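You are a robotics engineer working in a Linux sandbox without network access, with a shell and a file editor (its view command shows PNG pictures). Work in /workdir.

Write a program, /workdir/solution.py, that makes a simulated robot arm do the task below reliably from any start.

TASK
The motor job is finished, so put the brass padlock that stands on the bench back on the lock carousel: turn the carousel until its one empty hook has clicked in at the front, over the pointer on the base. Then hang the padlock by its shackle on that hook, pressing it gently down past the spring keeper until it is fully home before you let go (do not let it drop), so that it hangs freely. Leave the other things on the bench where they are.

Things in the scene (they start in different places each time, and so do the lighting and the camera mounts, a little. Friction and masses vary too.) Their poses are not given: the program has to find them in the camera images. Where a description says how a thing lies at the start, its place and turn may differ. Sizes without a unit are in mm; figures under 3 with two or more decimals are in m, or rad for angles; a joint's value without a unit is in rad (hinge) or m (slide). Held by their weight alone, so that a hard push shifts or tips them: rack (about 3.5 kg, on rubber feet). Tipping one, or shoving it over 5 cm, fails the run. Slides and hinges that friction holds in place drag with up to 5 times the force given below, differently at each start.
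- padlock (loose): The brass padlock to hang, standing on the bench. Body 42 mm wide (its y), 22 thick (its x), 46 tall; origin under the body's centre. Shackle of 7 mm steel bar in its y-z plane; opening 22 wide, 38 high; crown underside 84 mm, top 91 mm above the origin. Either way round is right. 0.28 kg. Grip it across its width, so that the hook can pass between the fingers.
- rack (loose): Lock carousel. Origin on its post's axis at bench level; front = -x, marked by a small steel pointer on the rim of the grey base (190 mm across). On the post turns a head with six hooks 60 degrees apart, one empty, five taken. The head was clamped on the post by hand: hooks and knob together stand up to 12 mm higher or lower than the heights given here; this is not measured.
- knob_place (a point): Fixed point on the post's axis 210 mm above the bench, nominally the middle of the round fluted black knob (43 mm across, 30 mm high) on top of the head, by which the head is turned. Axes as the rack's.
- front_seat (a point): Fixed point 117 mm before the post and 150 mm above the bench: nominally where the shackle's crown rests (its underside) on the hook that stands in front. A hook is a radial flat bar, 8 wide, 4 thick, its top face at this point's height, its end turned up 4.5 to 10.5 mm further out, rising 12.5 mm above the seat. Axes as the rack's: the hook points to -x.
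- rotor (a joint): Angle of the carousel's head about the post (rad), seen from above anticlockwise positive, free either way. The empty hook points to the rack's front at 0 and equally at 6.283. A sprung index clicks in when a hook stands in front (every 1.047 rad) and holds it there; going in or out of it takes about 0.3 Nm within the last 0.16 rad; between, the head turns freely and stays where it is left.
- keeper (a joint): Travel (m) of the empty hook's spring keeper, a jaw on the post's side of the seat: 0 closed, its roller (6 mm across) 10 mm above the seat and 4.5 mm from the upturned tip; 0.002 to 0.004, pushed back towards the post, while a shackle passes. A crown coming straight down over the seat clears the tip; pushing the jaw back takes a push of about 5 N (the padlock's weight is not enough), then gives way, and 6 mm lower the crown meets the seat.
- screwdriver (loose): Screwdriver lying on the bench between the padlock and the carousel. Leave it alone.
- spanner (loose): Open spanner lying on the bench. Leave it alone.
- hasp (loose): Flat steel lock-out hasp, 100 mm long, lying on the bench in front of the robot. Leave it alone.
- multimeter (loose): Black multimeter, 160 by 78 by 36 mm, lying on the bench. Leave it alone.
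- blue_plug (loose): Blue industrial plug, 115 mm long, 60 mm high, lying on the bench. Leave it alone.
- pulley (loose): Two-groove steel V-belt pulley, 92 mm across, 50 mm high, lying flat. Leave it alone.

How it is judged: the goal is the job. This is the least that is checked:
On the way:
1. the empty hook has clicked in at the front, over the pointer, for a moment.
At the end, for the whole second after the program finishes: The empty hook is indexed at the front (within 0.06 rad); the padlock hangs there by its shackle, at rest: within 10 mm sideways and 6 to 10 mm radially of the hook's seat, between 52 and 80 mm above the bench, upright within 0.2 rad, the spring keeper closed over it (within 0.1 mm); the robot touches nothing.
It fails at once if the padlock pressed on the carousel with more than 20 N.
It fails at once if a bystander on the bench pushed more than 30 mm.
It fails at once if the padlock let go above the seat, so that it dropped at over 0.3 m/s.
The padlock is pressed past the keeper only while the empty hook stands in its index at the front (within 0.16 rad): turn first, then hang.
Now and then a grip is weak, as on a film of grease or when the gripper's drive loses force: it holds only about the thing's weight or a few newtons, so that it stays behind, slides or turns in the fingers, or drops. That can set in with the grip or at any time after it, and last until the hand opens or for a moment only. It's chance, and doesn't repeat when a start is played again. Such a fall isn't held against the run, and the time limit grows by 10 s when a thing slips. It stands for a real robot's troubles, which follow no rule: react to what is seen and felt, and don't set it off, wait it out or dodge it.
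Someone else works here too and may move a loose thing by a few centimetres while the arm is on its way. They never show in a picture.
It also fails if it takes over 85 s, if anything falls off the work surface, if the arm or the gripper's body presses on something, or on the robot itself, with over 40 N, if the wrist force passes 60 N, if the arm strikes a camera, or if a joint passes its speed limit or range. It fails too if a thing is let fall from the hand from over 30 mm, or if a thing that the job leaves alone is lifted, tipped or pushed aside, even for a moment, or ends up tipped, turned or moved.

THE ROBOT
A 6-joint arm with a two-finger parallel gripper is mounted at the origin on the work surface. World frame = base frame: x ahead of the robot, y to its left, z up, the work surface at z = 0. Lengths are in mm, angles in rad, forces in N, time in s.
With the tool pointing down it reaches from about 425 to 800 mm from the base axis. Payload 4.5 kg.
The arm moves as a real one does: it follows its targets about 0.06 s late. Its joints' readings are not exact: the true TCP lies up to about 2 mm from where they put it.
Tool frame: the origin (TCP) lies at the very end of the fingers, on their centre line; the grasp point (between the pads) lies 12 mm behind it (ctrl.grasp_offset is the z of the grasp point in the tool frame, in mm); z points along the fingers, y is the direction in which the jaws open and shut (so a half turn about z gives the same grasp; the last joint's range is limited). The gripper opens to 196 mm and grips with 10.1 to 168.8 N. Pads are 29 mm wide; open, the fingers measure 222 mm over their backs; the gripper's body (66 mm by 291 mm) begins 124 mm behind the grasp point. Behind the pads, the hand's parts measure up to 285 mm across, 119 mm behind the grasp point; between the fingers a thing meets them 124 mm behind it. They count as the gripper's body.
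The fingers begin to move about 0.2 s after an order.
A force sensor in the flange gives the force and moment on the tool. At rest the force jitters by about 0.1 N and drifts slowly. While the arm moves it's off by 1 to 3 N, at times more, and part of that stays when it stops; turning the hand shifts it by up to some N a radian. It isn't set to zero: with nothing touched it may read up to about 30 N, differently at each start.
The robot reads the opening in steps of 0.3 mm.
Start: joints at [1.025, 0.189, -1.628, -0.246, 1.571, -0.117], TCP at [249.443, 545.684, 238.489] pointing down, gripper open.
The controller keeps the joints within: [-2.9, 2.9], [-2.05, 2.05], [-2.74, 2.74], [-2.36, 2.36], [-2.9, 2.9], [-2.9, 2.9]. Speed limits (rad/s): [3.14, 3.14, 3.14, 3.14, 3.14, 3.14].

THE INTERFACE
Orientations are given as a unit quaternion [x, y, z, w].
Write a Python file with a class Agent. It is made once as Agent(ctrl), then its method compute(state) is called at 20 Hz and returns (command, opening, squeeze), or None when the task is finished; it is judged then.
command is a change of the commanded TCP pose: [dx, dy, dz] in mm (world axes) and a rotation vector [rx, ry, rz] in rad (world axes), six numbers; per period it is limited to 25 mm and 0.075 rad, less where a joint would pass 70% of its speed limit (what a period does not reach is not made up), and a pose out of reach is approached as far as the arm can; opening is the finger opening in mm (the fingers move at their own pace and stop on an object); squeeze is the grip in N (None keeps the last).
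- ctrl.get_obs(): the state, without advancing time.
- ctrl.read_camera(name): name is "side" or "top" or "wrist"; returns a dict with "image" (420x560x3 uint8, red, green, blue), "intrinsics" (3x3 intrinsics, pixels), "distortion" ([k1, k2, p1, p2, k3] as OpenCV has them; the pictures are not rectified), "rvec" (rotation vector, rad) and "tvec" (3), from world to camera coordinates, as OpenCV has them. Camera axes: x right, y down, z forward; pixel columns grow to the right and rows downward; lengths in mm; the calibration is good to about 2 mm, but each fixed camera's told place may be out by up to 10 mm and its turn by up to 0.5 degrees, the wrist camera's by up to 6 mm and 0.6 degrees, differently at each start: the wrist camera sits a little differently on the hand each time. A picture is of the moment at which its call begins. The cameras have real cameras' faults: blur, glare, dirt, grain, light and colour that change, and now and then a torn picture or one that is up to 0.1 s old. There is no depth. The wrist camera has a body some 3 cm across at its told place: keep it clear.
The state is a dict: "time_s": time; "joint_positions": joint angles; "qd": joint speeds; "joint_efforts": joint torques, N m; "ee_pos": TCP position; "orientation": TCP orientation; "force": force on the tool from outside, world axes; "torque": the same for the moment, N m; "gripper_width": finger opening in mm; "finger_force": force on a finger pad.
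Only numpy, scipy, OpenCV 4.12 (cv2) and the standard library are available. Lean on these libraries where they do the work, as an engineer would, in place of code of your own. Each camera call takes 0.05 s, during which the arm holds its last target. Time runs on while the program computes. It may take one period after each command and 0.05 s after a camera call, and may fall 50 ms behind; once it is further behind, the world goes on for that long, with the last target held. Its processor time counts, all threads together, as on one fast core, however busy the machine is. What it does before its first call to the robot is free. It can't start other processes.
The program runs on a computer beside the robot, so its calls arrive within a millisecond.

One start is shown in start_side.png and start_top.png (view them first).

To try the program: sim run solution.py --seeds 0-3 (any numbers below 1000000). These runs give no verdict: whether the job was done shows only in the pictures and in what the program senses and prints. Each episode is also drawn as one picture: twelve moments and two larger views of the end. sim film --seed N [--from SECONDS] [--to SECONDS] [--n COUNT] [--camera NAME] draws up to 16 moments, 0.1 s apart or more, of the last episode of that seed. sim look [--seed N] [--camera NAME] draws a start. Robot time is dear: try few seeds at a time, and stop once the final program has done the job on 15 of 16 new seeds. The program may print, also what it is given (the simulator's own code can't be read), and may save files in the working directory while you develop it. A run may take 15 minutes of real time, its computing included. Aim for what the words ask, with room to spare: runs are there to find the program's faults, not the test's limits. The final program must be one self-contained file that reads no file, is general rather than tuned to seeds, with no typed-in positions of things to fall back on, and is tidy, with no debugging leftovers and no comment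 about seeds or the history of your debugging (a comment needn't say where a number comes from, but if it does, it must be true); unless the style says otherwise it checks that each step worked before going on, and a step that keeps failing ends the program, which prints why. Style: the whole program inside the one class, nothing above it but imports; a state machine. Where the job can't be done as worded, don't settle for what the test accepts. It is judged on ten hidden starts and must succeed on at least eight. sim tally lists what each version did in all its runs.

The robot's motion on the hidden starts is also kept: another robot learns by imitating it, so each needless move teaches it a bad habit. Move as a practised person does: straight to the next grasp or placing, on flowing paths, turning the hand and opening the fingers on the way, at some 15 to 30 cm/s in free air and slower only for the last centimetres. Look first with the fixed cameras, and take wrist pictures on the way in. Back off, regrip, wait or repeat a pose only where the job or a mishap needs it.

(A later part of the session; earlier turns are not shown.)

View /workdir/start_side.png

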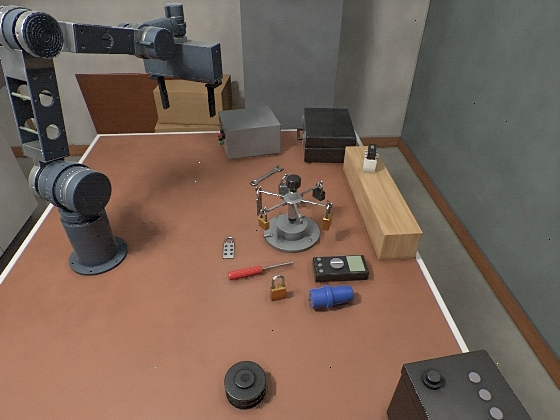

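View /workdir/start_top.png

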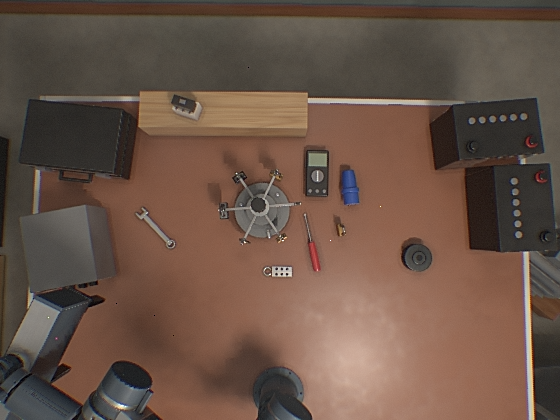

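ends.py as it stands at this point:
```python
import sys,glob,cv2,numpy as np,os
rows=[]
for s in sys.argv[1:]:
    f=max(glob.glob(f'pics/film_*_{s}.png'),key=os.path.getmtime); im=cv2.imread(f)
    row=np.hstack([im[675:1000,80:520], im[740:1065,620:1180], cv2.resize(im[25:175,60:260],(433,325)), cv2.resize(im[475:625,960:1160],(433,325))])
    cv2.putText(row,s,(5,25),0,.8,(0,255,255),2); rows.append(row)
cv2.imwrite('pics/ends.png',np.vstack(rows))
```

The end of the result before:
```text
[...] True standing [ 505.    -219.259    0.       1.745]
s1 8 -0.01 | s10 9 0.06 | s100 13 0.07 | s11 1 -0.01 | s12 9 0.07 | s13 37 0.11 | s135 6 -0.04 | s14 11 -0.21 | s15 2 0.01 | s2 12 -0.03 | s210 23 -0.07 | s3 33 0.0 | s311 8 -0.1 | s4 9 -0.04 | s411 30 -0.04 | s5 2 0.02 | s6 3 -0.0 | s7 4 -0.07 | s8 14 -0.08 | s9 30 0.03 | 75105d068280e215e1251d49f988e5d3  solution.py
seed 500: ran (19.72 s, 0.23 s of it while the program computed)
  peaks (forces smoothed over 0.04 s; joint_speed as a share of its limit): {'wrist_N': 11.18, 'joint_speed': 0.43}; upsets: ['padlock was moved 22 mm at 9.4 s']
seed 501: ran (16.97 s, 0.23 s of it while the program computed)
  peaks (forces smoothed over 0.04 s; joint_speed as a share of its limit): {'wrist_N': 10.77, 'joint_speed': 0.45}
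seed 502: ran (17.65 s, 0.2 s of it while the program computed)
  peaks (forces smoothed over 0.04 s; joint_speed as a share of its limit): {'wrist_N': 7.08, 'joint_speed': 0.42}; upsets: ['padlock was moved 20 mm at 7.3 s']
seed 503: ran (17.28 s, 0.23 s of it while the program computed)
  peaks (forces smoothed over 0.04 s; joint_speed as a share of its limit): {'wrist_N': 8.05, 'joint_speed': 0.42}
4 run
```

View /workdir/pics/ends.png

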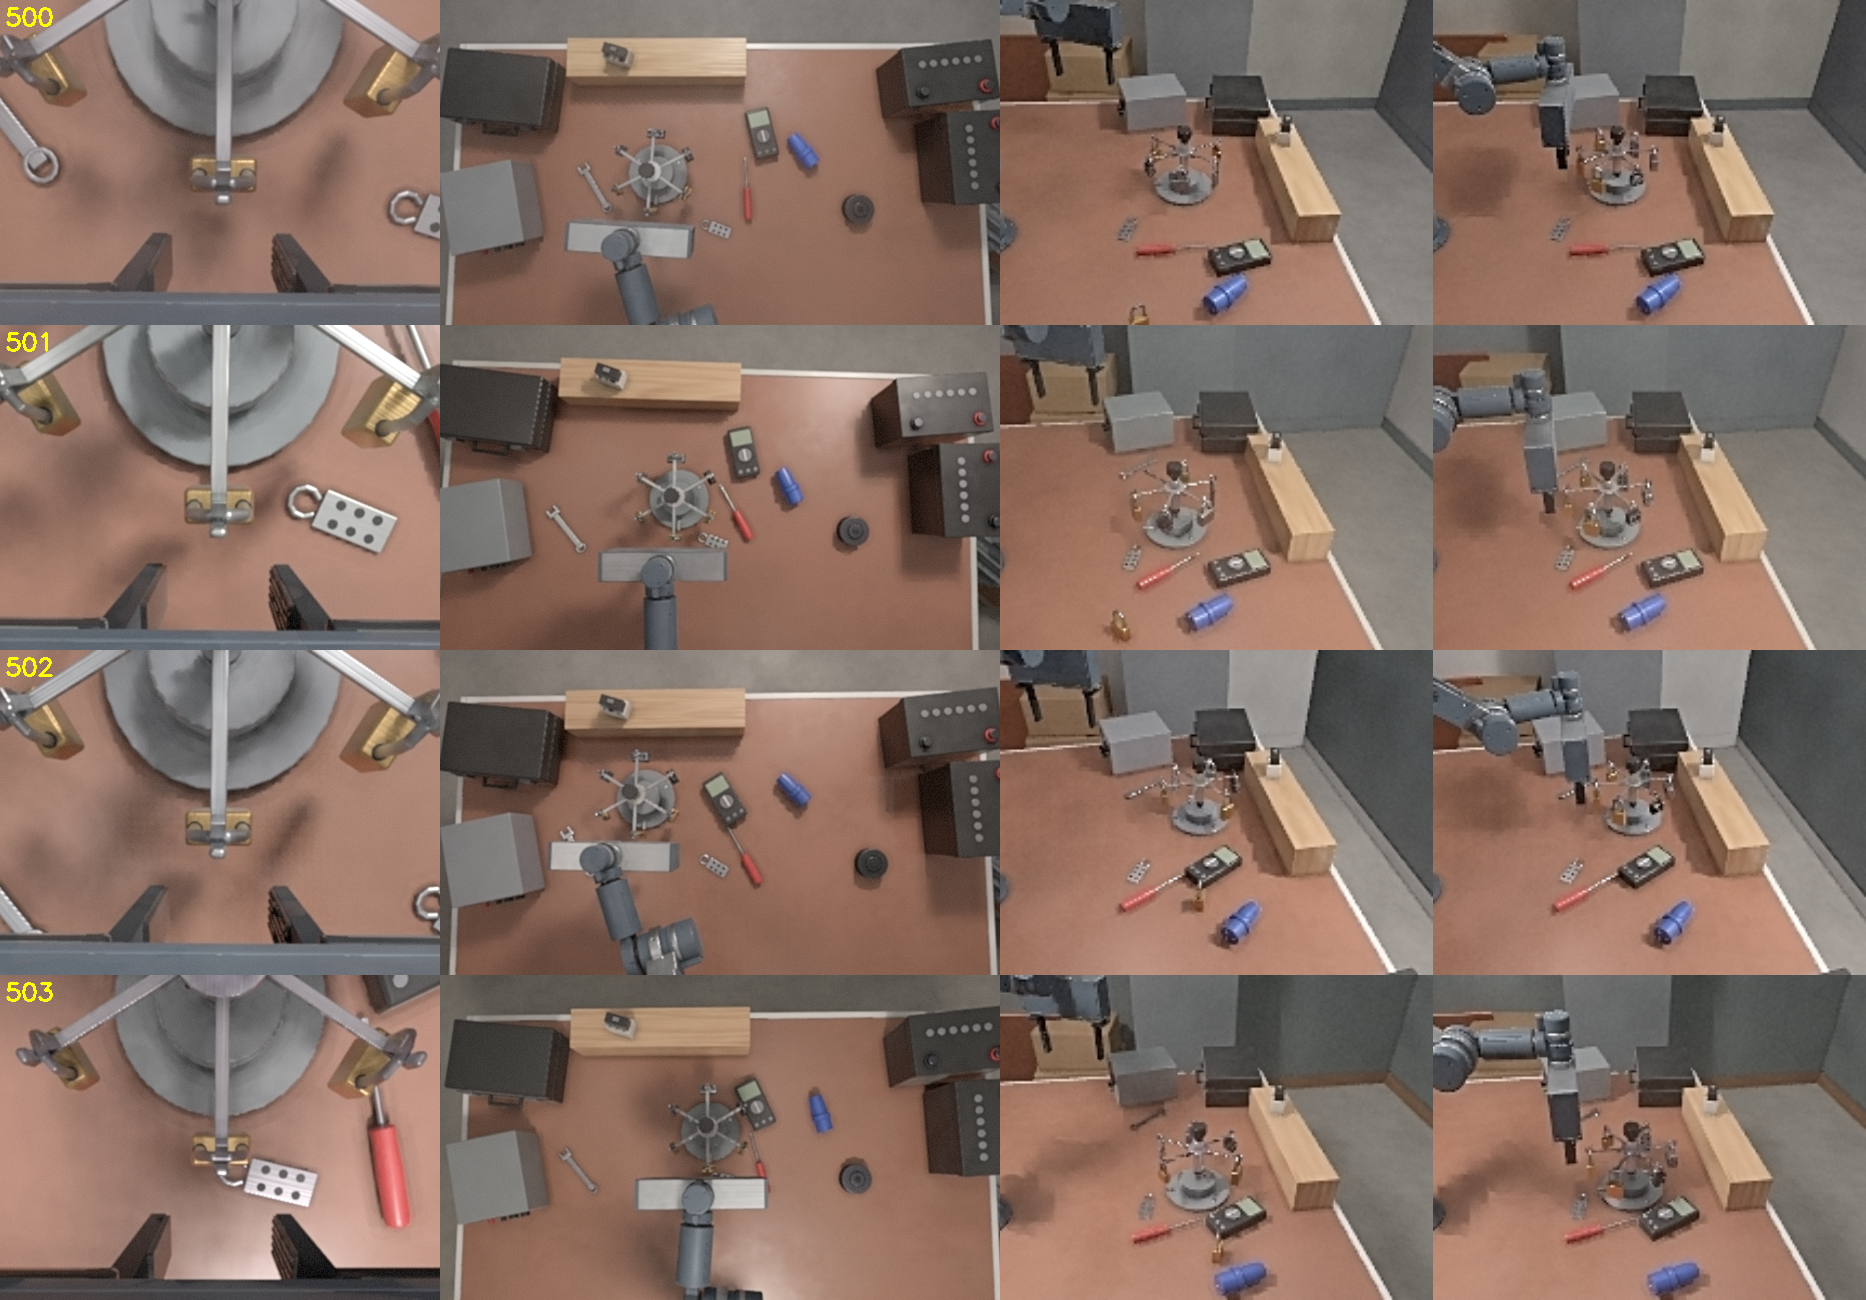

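```bash
cd /workdir && sim run solution.py --seeds 504-507 | grep -v drawn; python3 ends.py 504 505 506 507
```

View /workdir/pics/ends.png

```text
seed 504: ran (17.93 s, 0.38 s of it while the program computed)
  peaks (forces smoothed over 0.04 s; joint_speed as a share of its limit): {'wrist_N': 12.83, 'joint_speed': 0.41}
seed 505: ran (20.22 s, 0.12 s of it while the program computed)
  peaks (forces smoothed over 0.04 s; joint_speed as a share of its limit): {'wrist_N': 8.87, 'joint_speed': 0.43}
seed 506: ran (20.02 s, 0.32 s of it while the program computed)
  peaks (forces smoothed over 0.04 s; joint_speed as a share of its limit): {'wrist_N': 15.97, 'joint_speed': 0.43}; upsets: ['padlock was moved 34 mm at 10.0 s']
seed 507: ran (18.96 s, 0.31 s of it while the program computed)
  peaks (forces smoothed over 0.04 s; joint_speed as a share of its limit): {'wrist_N': 7.11, 'joint_speed': 0.55}
4 run
```

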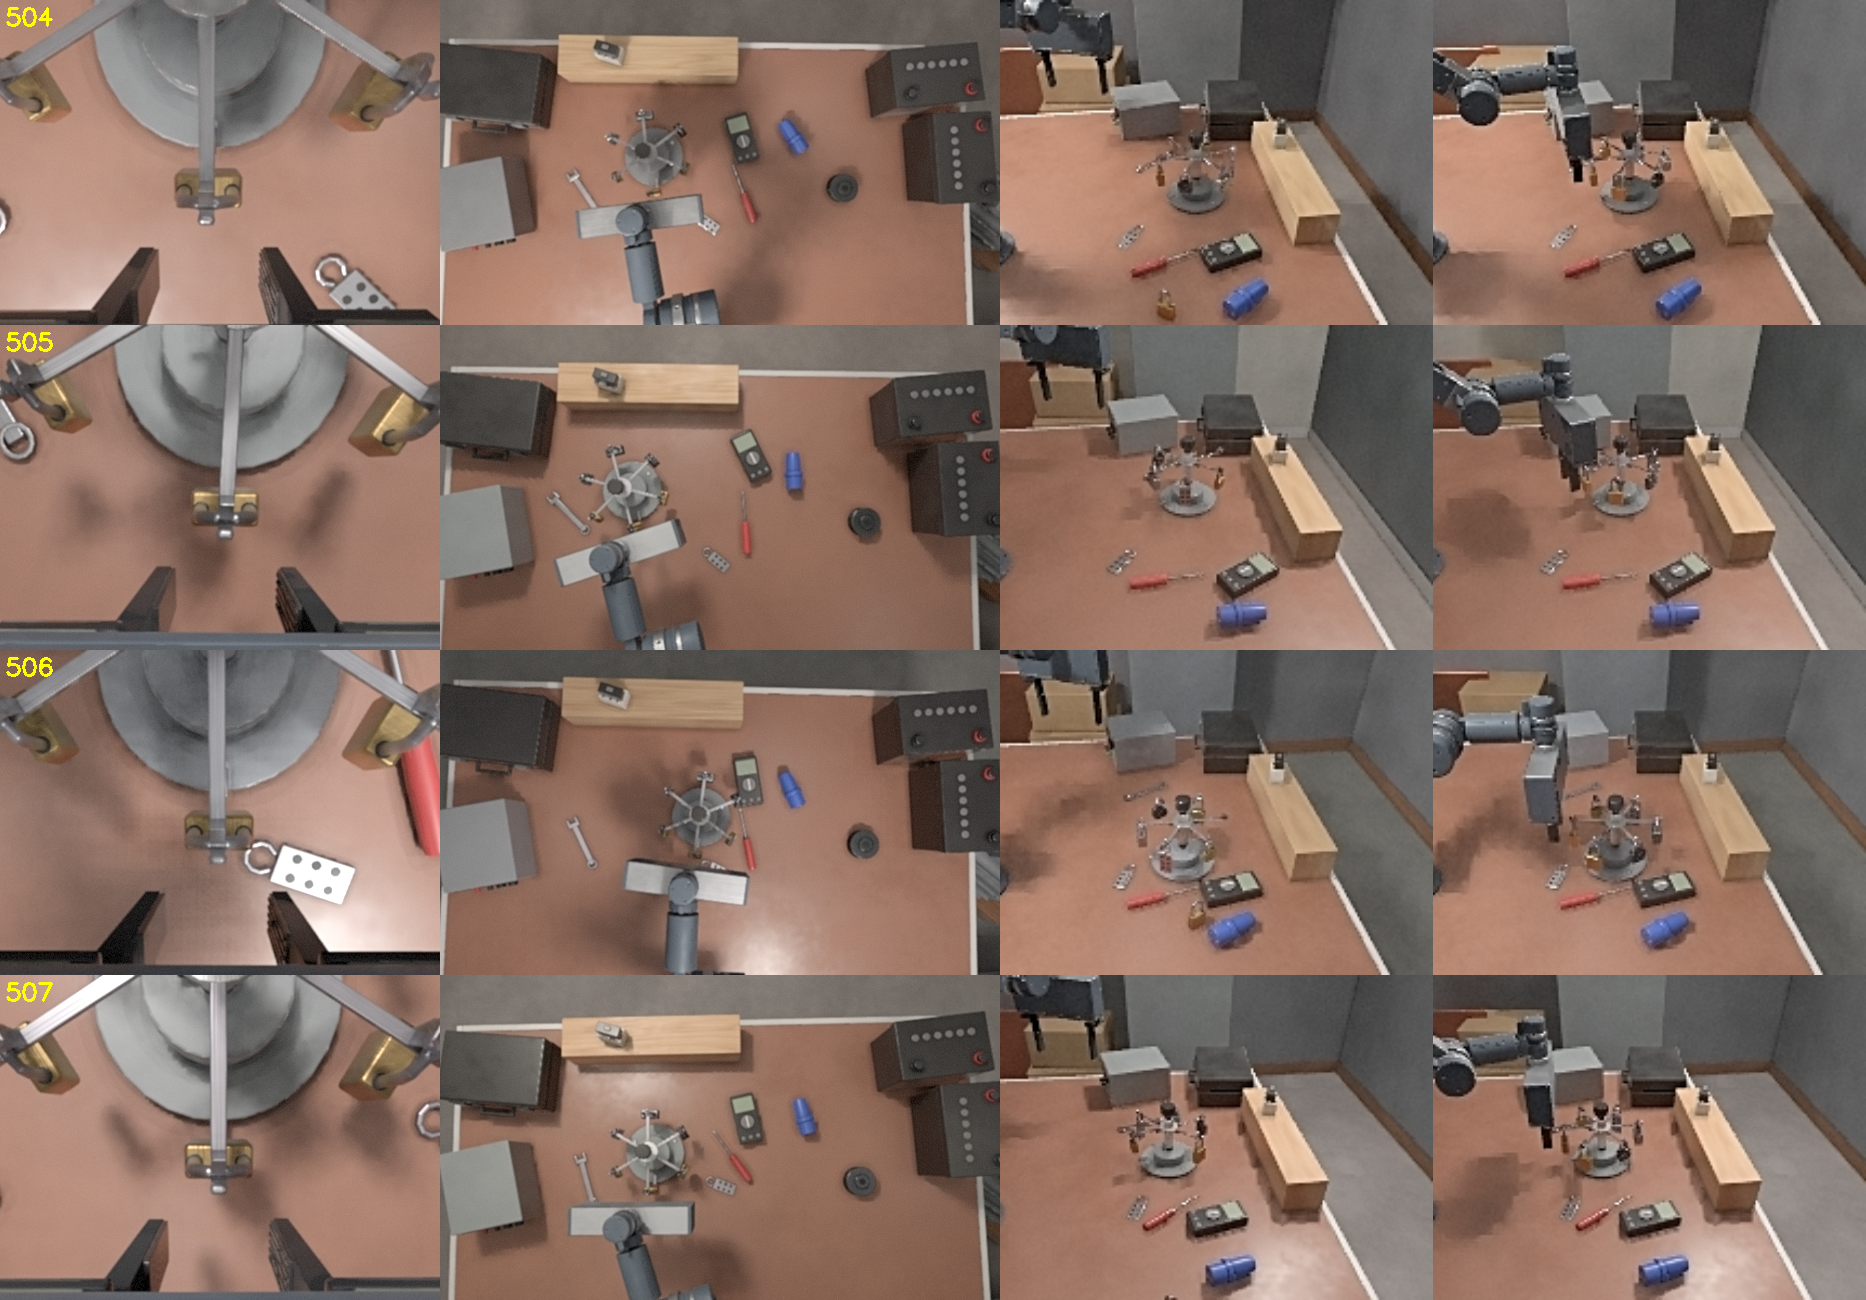

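```bash
cd /workdir && python3 -c "
import cv2,numpy as np,glob
cv2.imwrite('pics/a.png',np.hstack([cv2.resize(cv2.imread(glob.glob(f'pics/film_*_{s}.png')[0])[675:915,160:440],None,fx=3,fy=3,interpolation=cv2.INTER_CUBIC) for s in (505,506)]))"; sim run solution.py --seeds 508-511 | grep -v drawn; python3 ends.py 508 509 510 511
```

View /workdir/pics/a.png

View /workdir/pics/ends.png

```text
seed 508: ran (21.29 s, 0.29 s of it while the program computed)
  peaks (forces smoothed over 0.04 s; joint_speed as a share of its limit): {'wrist_N': 11.15, 'joint_speed': 0.43}; upsets: ['padlock was moved 34 mm at 10.6 s']
seed 509: ran (18.38 s, 0.23 s of it while the program computed)
  peaks (forces smoothed over 0.04 s; joint_speed as a share of its limit): {'wrist_N': 8.27, 'joint_speed': 0.43}
seed 510: ran (17.27 s, 0.23 s of it while the program computed)
  peaks (forces smoothed over 0.04 s; joint_speed as a share of its limit): {'wrist_N': 8.01, 'joint_speed': 0.59}
seed 511: ran (18.91 s, 0.26 s of it while the program computed)
  peaks (forces smoothed over 0.04 s; joint_speed as a share of its limit): {'wrist_N': 14.97, 'joint_speed': 0.55}
4 run
```

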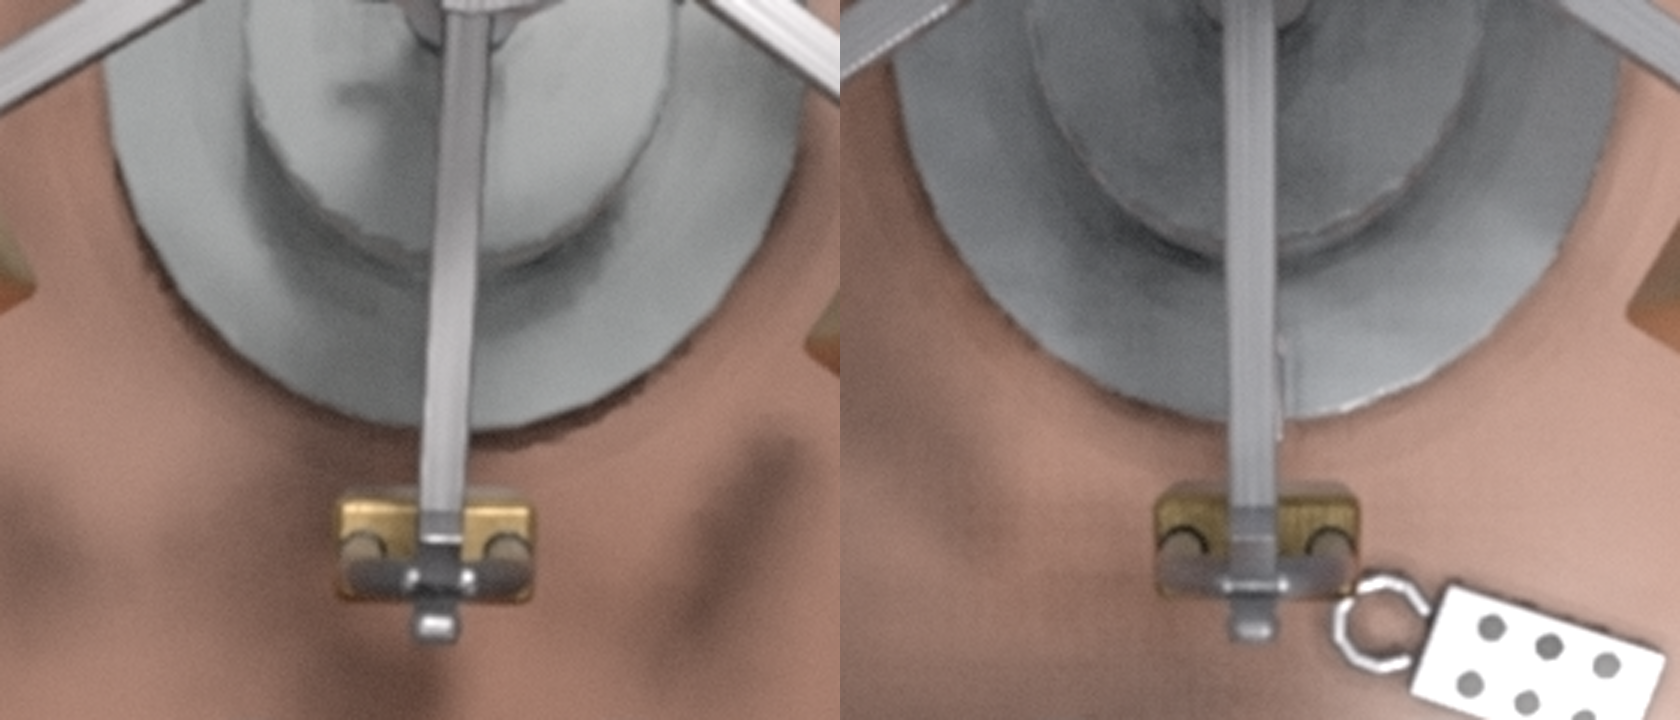

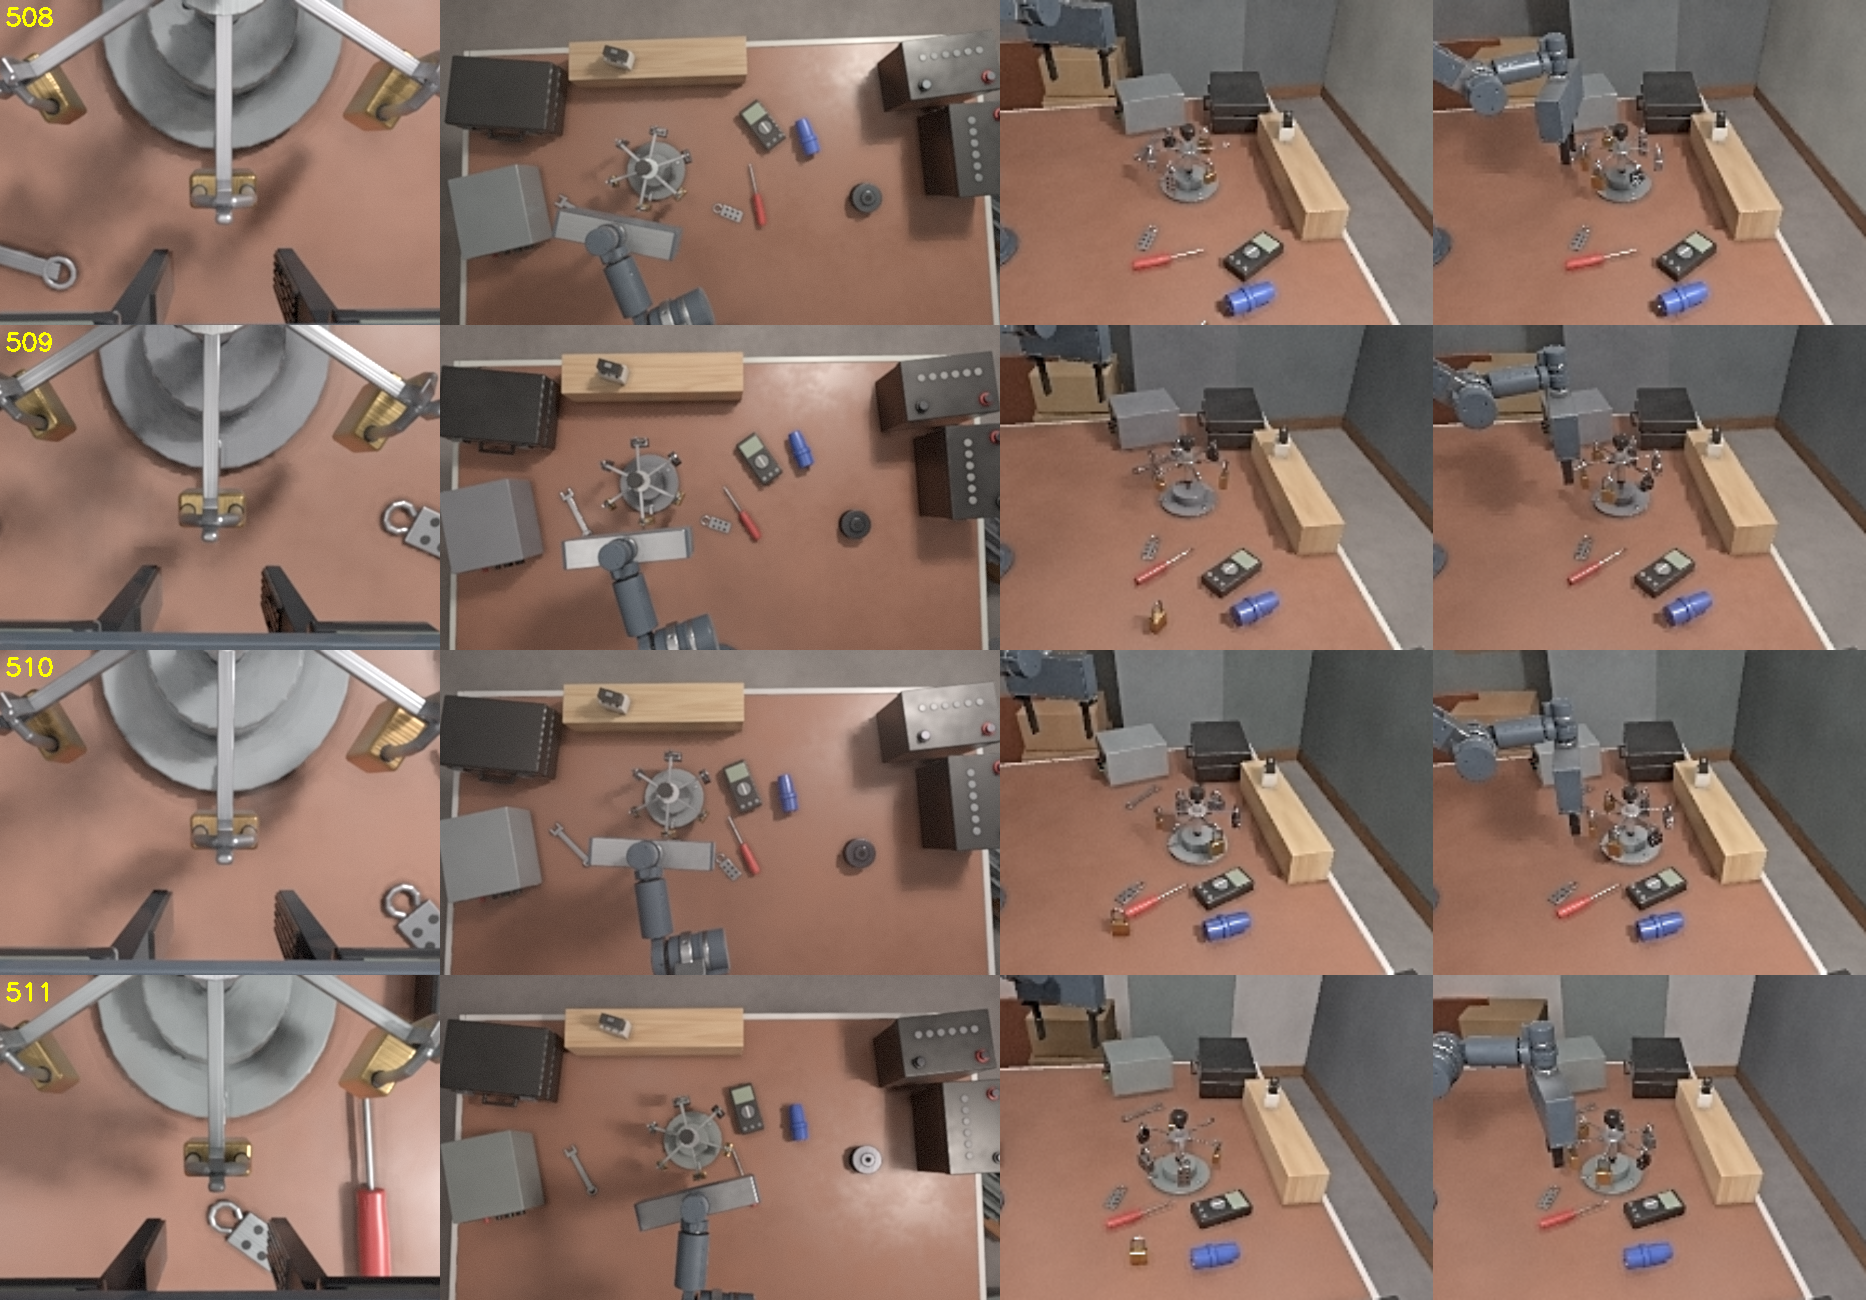

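```bash
cd /workdir && sim run solution.py --seeds 512-515 | grep -v drawn; python3 ends.py 512 513 514 515; md5sum solution.py; sim tally | tail -30; sed -n 1,10p solution.py; grep -n "open(\|pickle\|seed" solution.py | grep -v "self.open\|def open"; wc -l solution.py
```

View /workdir/pics/ends.png

```text
seed 512: ran (19.22 s, 0.27 s of it while the program computed)
  peaks (forces smoothed over 0.04 s; joint_speed as a share of its limit): {'wrist_N': 10.86, 'joint_speed': 0.43}
seed 513: ran (22.28 s, 0.23 s of it while the program computed)
  peaks (forces smoothed over 0.04 s; joint_speed as a share of its limit): {'wrist_N': 12.16, 'joint_speed': 0.42}; upsets: ['padlock was moved 31 mm at 9.3 s']
  printed:
    11.9 s: the padlock slipped, trying again.
seed 514: ran (18.3 s, 0.2 s of it while the program computed)
  peaks (forces smoothed over 0.04 s; joint_speed as a share of its limit): {'wrist_N': 9.95, 'joint_speed': 0.5}
seed 515: ran (17.37 s, 0.27 s of it while the program computed)
  peaks (forces smoothed over 0.04 s; joint_speed as a share of its limit): {'wrist_N': 9.32, 'joint_speed': 0.43}
4 run
75105d068280e215e1251d49f988e5d3  solution.py
versions 1-9: 31 runs
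version 10, dev.py: 1 runs, on seeds 12; peak wrist force 7 N, highest fall 3 mm, largest shift of a thing to be left alone 0 mm
version 11, dev.py: 2 runs, on seeds 12-13; peak wrist force 15 N, highest fall 68 mm, largest shift of a thing to be left alone 41 mm
version 12, dev.py: 1 runs, on seeds 15; peak wrist force 7 N, highest fall 0 mm, largest shift of a thing to be left alone 0 mm
version 13, solution.py: 12 runs, on seeds 200-211; peak wrist force 14 N, highest fall 0 mm, largest shift of a thing to be left alone 0 mm
version 14, dev.py: 1 runs, on seeds 210; peak wrist force 0 N, highest fall 0 mm, largest shift of a thing to be left alone 0 mm
version 15, dev.py: 12 runs, on seeds 300-311; peak wrist force 0 N, highest fall 0 mm, largest shift of a thing to be left alone 0 mm
version 16, dev.py: 2 runs, on seeds 210,311; peak wrist force 13 N, highest fall 0 mm, largest shift of a thing to be left alone 0 mm
version 17, dev.py: 1 runs, on seeds 15; peak wrist force 10 N, highest fall 0 mm, largest shift of a thing to be left alone 0 mm
version 18, solution.py: 12 runs, on seeds 400-411; peak wrist force 14 N, highest fall 0 mm, largest shift of a thing to be left alone 1 mm
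version 19, dev.py: 1 runs, on seeds 411; peak wrist force 0 N, highest fall 0 mm, largest shift of a thing to be left alone 0 mm
version 20, dev.py: 1 runs, on seeds 411; peak wrist force 16 N, highest fall 0 mm, largest shift of a thing to be left alone 0 mm
version 21, solution.py as it stands: 16 runs, on seeds 500-515; peak wrist force 16 N, highest fall 0 mm, largest shift of a thing to be left alone 0 mm
from collections import deque

import cv2
import numpy as np
from scipy.interpolate import BSpline
from scipy.spatial.transform import Rotation


class Agent:
    """Turns the lock carousel's empty hook to the front and hangs the padlock on it.
1066 solution.py
```

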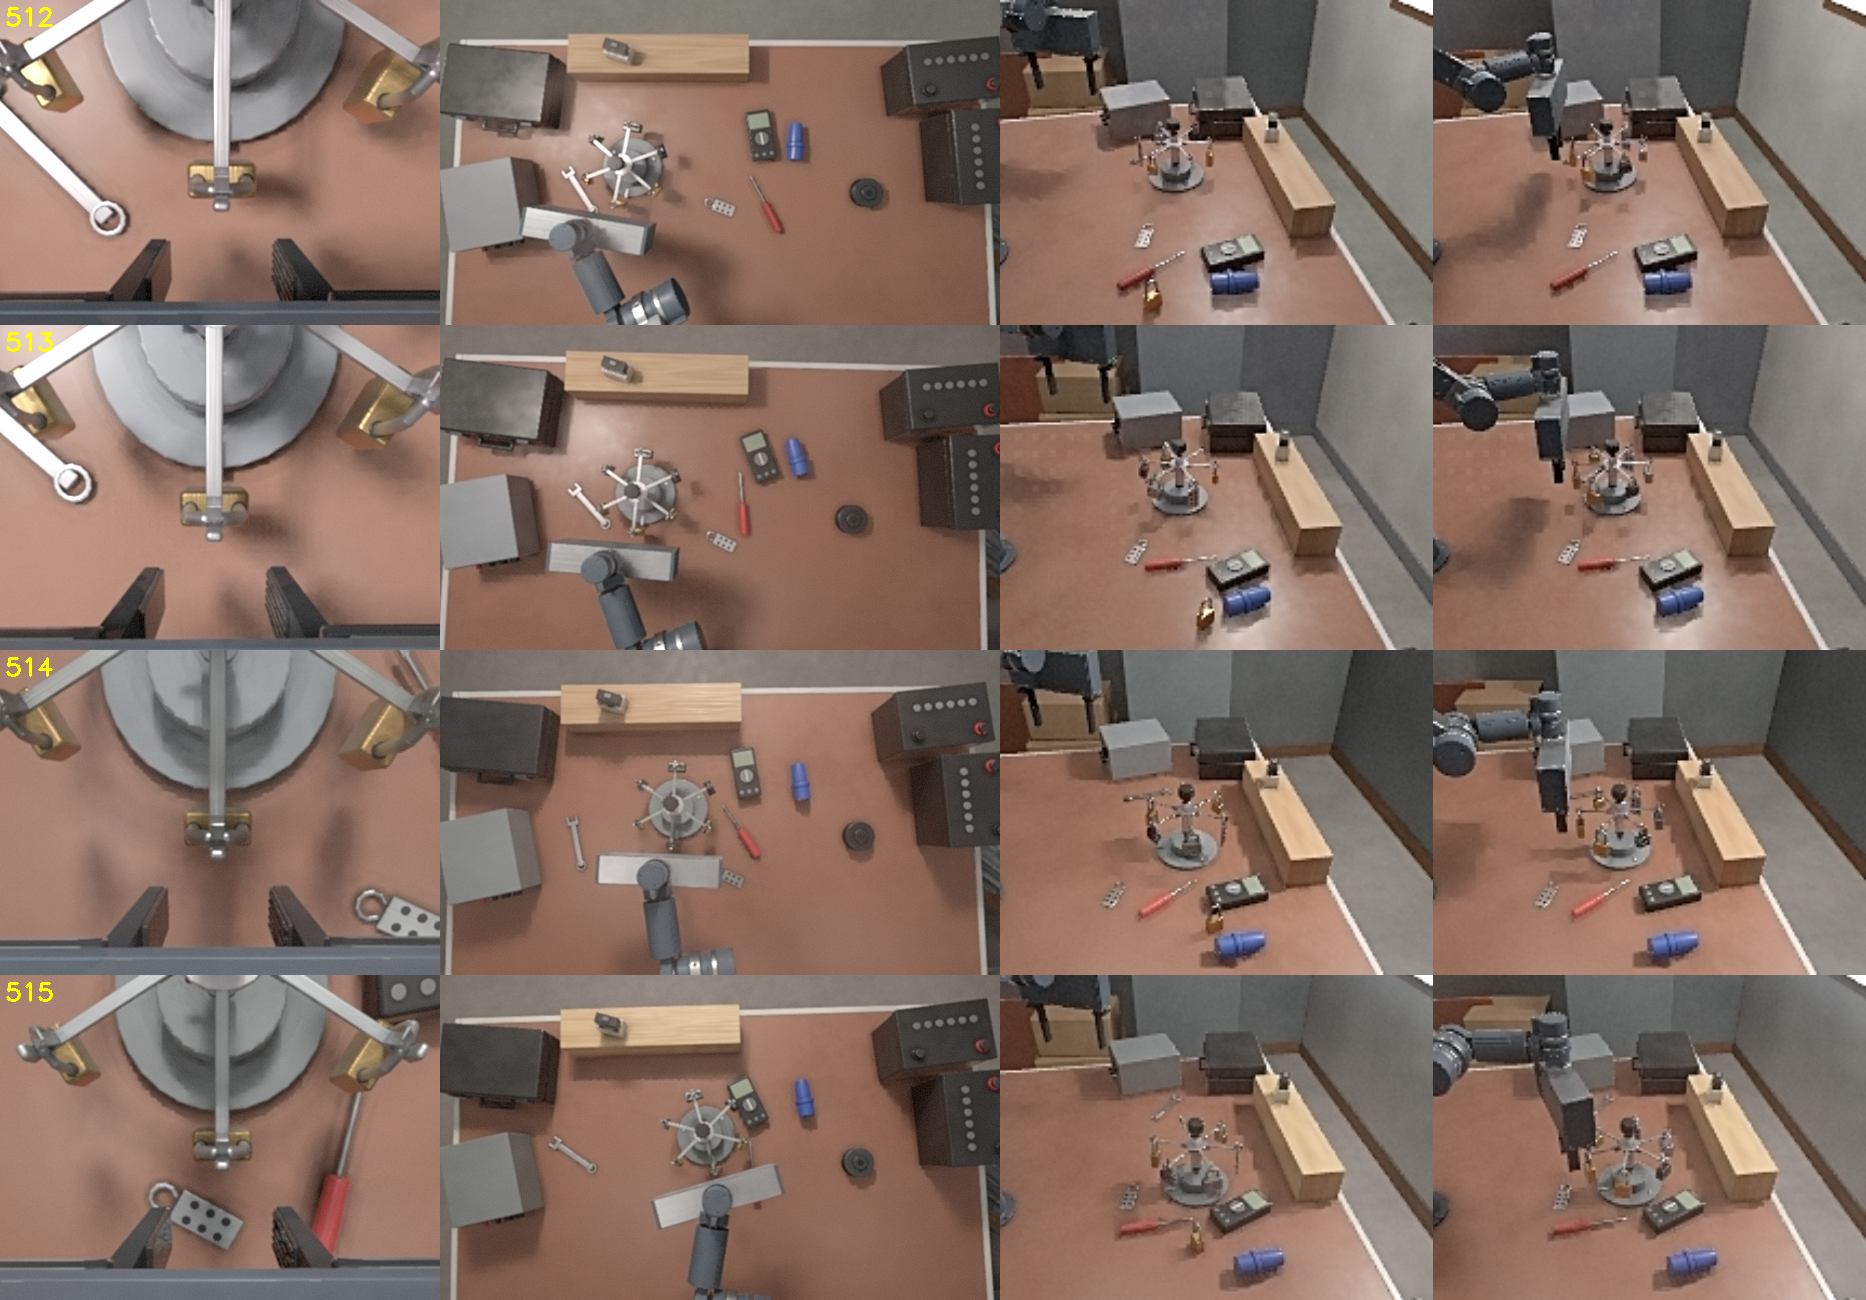

